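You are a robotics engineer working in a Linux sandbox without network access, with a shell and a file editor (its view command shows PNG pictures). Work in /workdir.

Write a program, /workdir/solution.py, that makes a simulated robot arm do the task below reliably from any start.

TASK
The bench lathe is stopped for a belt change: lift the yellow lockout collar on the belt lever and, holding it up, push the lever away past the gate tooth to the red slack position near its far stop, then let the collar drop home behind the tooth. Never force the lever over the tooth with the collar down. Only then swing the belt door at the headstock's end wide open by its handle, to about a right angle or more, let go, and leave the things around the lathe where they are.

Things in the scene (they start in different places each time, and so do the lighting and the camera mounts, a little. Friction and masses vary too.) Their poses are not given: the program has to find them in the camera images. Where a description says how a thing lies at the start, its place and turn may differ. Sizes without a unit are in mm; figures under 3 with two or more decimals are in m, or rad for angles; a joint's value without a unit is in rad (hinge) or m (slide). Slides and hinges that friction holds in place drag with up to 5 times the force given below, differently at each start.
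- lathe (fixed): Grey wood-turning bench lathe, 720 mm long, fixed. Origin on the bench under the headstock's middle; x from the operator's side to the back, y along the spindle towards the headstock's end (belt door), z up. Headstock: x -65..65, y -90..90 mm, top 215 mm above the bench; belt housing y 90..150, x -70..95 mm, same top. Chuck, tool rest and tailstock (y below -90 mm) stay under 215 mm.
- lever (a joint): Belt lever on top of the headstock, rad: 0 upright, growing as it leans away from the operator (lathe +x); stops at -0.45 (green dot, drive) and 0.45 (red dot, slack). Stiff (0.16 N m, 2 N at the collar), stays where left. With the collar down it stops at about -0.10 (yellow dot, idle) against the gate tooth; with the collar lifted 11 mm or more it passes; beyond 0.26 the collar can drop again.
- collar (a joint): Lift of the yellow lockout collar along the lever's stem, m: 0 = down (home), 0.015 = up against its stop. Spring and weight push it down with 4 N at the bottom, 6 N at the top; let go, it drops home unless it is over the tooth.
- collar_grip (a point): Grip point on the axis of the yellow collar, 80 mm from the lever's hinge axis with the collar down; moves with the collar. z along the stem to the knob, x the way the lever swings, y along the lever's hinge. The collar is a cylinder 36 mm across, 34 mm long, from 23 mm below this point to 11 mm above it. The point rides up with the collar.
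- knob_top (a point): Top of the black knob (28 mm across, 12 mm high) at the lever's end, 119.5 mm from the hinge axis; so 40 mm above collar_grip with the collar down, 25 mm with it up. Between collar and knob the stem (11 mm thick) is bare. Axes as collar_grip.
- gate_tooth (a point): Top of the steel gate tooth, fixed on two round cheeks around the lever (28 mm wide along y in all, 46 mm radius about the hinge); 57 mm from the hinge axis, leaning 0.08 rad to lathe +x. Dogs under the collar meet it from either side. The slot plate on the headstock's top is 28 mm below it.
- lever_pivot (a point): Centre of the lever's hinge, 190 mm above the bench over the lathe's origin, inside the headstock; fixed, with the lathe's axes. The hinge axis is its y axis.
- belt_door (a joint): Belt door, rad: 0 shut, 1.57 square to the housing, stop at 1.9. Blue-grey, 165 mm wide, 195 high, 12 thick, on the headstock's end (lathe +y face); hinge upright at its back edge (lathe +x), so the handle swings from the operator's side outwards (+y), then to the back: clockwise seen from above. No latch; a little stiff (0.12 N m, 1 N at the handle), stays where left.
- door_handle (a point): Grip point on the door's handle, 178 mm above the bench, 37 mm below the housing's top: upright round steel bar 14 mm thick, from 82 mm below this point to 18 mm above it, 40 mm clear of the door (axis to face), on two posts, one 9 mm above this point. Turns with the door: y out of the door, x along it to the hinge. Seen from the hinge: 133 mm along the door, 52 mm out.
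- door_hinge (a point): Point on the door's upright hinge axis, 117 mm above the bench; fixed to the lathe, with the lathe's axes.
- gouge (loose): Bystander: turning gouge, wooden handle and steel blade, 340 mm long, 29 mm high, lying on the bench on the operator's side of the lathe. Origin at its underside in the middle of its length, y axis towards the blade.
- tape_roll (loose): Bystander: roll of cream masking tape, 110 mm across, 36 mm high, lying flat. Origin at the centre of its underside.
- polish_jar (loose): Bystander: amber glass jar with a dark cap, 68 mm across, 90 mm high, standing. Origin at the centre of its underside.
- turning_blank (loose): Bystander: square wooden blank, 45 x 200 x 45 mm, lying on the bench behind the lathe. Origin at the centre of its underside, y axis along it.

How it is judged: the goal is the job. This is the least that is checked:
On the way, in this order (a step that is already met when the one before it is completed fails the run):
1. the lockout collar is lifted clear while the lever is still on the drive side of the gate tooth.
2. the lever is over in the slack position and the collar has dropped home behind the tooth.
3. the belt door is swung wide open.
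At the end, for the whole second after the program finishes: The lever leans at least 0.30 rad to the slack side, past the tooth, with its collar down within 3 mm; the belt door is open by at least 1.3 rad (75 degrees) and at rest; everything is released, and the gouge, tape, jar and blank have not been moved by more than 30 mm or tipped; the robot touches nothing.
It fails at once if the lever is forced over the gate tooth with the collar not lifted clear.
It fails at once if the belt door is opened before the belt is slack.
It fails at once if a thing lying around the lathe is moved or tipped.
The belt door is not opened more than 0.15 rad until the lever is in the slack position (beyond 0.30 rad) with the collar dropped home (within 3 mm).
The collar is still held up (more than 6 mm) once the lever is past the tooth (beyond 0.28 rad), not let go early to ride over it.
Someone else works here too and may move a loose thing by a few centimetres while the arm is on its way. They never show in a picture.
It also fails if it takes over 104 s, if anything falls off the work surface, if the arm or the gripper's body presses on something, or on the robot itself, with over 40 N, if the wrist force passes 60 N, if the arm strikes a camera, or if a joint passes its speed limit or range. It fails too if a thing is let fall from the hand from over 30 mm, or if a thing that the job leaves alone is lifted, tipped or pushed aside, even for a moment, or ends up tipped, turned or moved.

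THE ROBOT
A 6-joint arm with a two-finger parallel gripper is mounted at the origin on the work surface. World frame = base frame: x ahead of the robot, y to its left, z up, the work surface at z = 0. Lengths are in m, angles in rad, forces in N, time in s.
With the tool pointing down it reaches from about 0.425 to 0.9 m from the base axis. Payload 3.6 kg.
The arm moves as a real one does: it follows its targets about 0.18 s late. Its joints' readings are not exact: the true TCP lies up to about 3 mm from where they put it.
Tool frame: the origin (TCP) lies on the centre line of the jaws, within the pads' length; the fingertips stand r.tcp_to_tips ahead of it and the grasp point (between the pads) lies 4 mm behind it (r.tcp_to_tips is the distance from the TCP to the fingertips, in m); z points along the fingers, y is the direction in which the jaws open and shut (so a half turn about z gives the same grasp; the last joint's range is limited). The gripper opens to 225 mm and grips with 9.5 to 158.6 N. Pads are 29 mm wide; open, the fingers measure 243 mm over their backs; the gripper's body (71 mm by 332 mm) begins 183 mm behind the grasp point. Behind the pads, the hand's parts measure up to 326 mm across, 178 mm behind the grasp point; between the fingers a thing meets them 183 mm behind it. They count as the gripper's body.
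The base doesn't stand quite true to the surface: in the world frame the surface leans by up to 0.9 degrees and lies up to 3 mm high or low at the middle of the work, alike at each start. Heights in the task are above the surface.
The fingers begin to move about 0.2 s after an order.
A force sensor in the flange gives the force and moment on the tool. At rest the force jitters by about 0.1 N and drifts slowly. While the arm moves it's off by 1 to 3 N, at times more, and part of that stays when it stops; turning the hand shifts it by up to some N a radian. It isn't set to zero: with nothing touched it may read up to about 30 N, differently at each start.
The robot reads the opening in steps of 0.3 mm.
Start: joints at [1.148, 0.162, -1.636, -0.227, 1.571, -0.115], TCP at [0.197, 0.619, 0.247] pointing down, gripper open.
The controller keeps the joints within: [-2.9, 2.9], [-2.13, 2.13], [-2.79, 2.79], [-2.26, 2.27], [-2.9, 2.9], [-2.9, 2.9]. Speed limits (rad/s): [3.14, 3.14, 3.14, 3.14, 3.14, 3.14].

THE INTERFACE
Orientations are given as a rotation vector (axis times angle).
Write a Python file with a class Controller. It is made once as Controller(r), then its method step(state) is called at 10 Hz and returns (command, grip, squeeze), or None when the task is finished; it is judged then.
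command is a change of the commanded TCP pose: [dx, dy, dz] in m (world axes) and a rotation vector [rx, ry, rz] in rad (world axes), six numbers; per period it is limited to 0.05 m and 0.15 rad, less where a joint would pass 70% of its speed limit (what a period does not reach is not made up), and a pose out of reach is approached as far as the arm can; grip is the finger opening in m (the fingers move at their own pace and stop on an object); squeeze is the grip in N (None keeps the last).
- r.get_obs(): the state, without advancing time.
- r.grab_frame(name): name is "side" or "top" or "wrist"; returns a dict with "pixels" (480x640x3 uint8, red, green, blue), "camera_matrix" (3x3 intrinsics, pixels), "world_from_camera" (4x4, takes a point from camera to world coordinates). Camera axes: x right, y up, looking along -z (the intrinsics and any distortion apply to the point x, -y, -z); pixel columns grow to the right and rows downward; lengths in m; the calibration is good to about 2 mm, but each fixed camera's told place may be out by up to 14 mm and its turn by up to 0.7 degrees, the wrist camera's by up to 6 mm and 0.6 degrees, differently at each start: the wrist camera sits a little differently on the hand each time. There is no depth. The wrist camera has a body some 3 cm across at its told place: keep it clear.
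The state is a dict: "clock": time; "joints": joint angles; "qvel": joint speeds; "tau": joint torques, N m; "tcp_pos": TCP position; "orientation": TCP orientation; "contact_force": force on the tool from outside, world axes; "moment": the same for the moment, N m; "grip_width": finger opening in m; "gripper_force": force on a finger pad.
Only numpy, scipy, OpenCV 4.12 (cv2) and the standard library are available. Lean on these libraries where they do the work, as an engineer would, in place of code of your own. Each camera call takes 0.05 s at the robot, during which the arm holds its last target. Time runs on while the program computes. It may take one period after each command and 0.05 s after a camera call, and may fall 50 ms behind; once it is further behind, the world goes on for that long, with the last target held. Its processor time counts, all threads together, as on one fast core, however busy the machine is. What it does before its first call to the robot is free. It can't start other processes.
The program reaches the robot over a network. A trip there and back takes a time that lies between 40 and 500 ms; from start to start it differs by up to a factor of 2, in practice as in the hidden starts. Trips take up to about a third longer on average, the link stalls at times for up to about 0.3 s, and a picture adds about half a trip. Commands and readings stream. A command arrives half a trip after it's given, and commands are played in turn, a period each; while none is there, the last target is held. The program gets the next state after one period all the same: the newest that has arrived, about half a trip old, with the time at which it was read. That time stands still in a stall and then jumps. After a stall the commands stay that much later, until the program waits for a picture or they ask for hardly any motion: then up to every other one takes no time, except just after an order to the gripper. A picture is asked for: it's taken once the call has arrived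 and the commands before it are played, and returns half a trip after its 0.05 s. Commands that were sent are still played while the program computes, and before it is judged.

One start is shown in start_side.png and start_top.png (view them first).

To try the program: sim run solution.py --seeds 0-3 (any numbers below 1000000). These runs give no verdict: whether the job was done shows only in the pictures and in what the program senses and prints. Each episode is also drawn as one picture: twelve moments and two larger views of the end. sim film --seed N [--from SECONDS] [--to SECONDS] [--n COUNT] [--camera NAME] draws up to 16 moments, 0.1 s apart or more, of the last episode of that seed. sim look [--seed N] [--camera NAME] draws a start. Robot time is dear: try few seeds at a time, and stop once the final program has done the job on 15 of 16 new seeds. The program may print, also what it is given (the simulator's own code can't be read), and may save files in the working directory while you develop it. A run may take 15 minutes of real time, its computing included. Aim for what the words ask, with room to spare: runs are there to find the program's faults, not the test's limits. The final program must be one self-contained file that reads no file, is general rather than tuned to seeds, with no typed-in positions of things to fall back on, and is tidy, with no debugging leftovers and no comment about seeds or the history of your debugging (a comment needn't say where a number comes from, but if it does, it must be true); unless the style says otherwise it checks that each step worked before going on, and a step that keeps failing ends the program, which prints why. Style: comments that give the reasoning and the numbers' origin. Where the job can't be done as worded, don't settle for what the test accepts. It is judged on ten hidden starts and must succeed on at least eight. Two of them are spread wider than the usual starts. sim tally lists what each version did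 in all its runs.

View /workdir/start_side.png

View /workdir/start_top.png

```bash
cd /workdir; ls -la; sim --help; sim run --help; sim look --help; sim film --help; nproc; python3 -V
```

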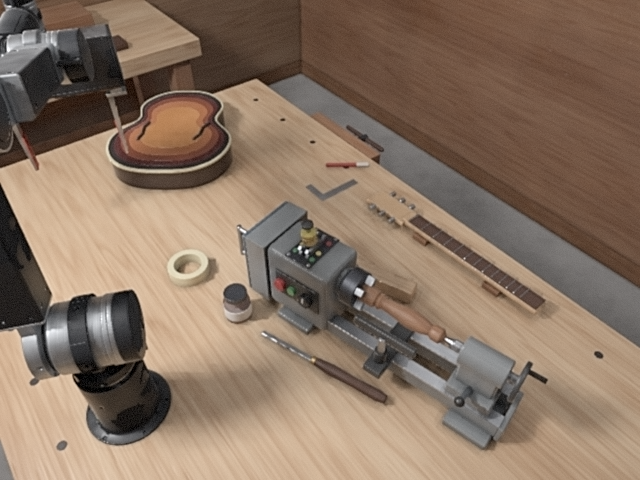

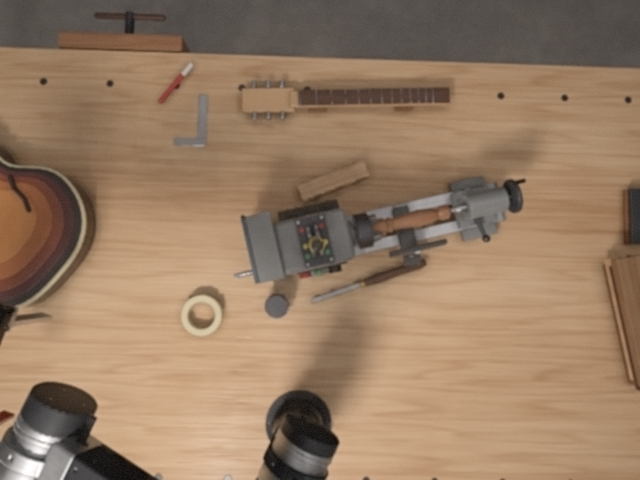

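```text
total 816
drwxr-xr-x  3 agent agent   4096 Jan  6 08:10 .
drwxr-xr-x 23 root  root    4096 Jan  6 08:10 ..
drwxr-xr-x  2 agent agent   4096 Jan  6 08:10 pics
-rw-r--r--  1 agent agent 457520 Jan  1  1970 start_side.png
-rw-r--r--  1 agent agent 363225 Jan  1  1970 start_top.png
usage: sim [-h] {run,look,film,tally} ...

positional arguments:
  {run,look,film,tally}

options:
  -h, --help            show this help message and exit
usage: sim run [-h] [--seeds SEEDS] [--film] program

positional arguments:
  program

options:
  -h, --help     show this help message and exit
  --seeds SEEDS
  --film
usage: sim look [-h] [--seed SEED] [--camera CAMERA]

options:
  -h, --help       show this help message and exit
  --seed SEED
  --camera CAMERA
usage: sim film [-h] [--seed SEED] [--from START] [--to STOP] [--n N]
                [--camera CAMERA]

options:
  -h, --help       show this help message and exit
  --seed SEED
  --from START
  --to STOP
  --n N
  --camera CAMERA
4
Python 3.13.15
```

```bash
cd /workdir; for s in 1 2 3 4 5 6 7 8; do sim look --seed $s --camera top; done; sim look --seed 1 --camera wrist; sim look --seed 1; ls pics; python3 -c "import cv2,scipy,numpy;print(cv2.__version__,scipy.__version__,numpy.__version__)"; sim tally
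```

```text
picture: /workdir/pics/look_1.png
picture: /workdir/pics/look_2.png
picture: /workdir/pics/look_3.png
picture: /workdir/pics/look_4.png
picture: /workdir/pics/look_5.png
picture: /workdir/pics/look_6.png
picture: /workdir/pics/look_7.png
picture: /workdir/pics/look_8.png
picture: /workdir/pics/look_9.png
picture: /workdir/pics/look_10.png
look_1.png
look_10.png
look_2.png
look_3.png
look_4.png
look_5.png
look_6.png
look_7.png
look_8.png
look_9.png
4.12.0 1.16.1 2.3.5
no runs yet
```

```bash
cd /workdir; python3 -c "
import cv2,numpy as np
I=[cv2.imread(f'pics/look_{i}.png') for i in range(1,11)]
print([i.shape for i in I])
cv2.imwrite('m.png',np.vstack([np.hstack(I[0:3]),np.hstack(I[3:6]),np.hstack(I[6:9])]))"
```

View /workdir/m.png

```text
[(480, 640, 3), (480, 640, 3), (480, 640, 3), (480, 640, 3), (480, 640, 3), (480, 640, 3), (480, 640, 3), (480, 640, 3), (480, 640, 3), (480, 640, 3)]
```

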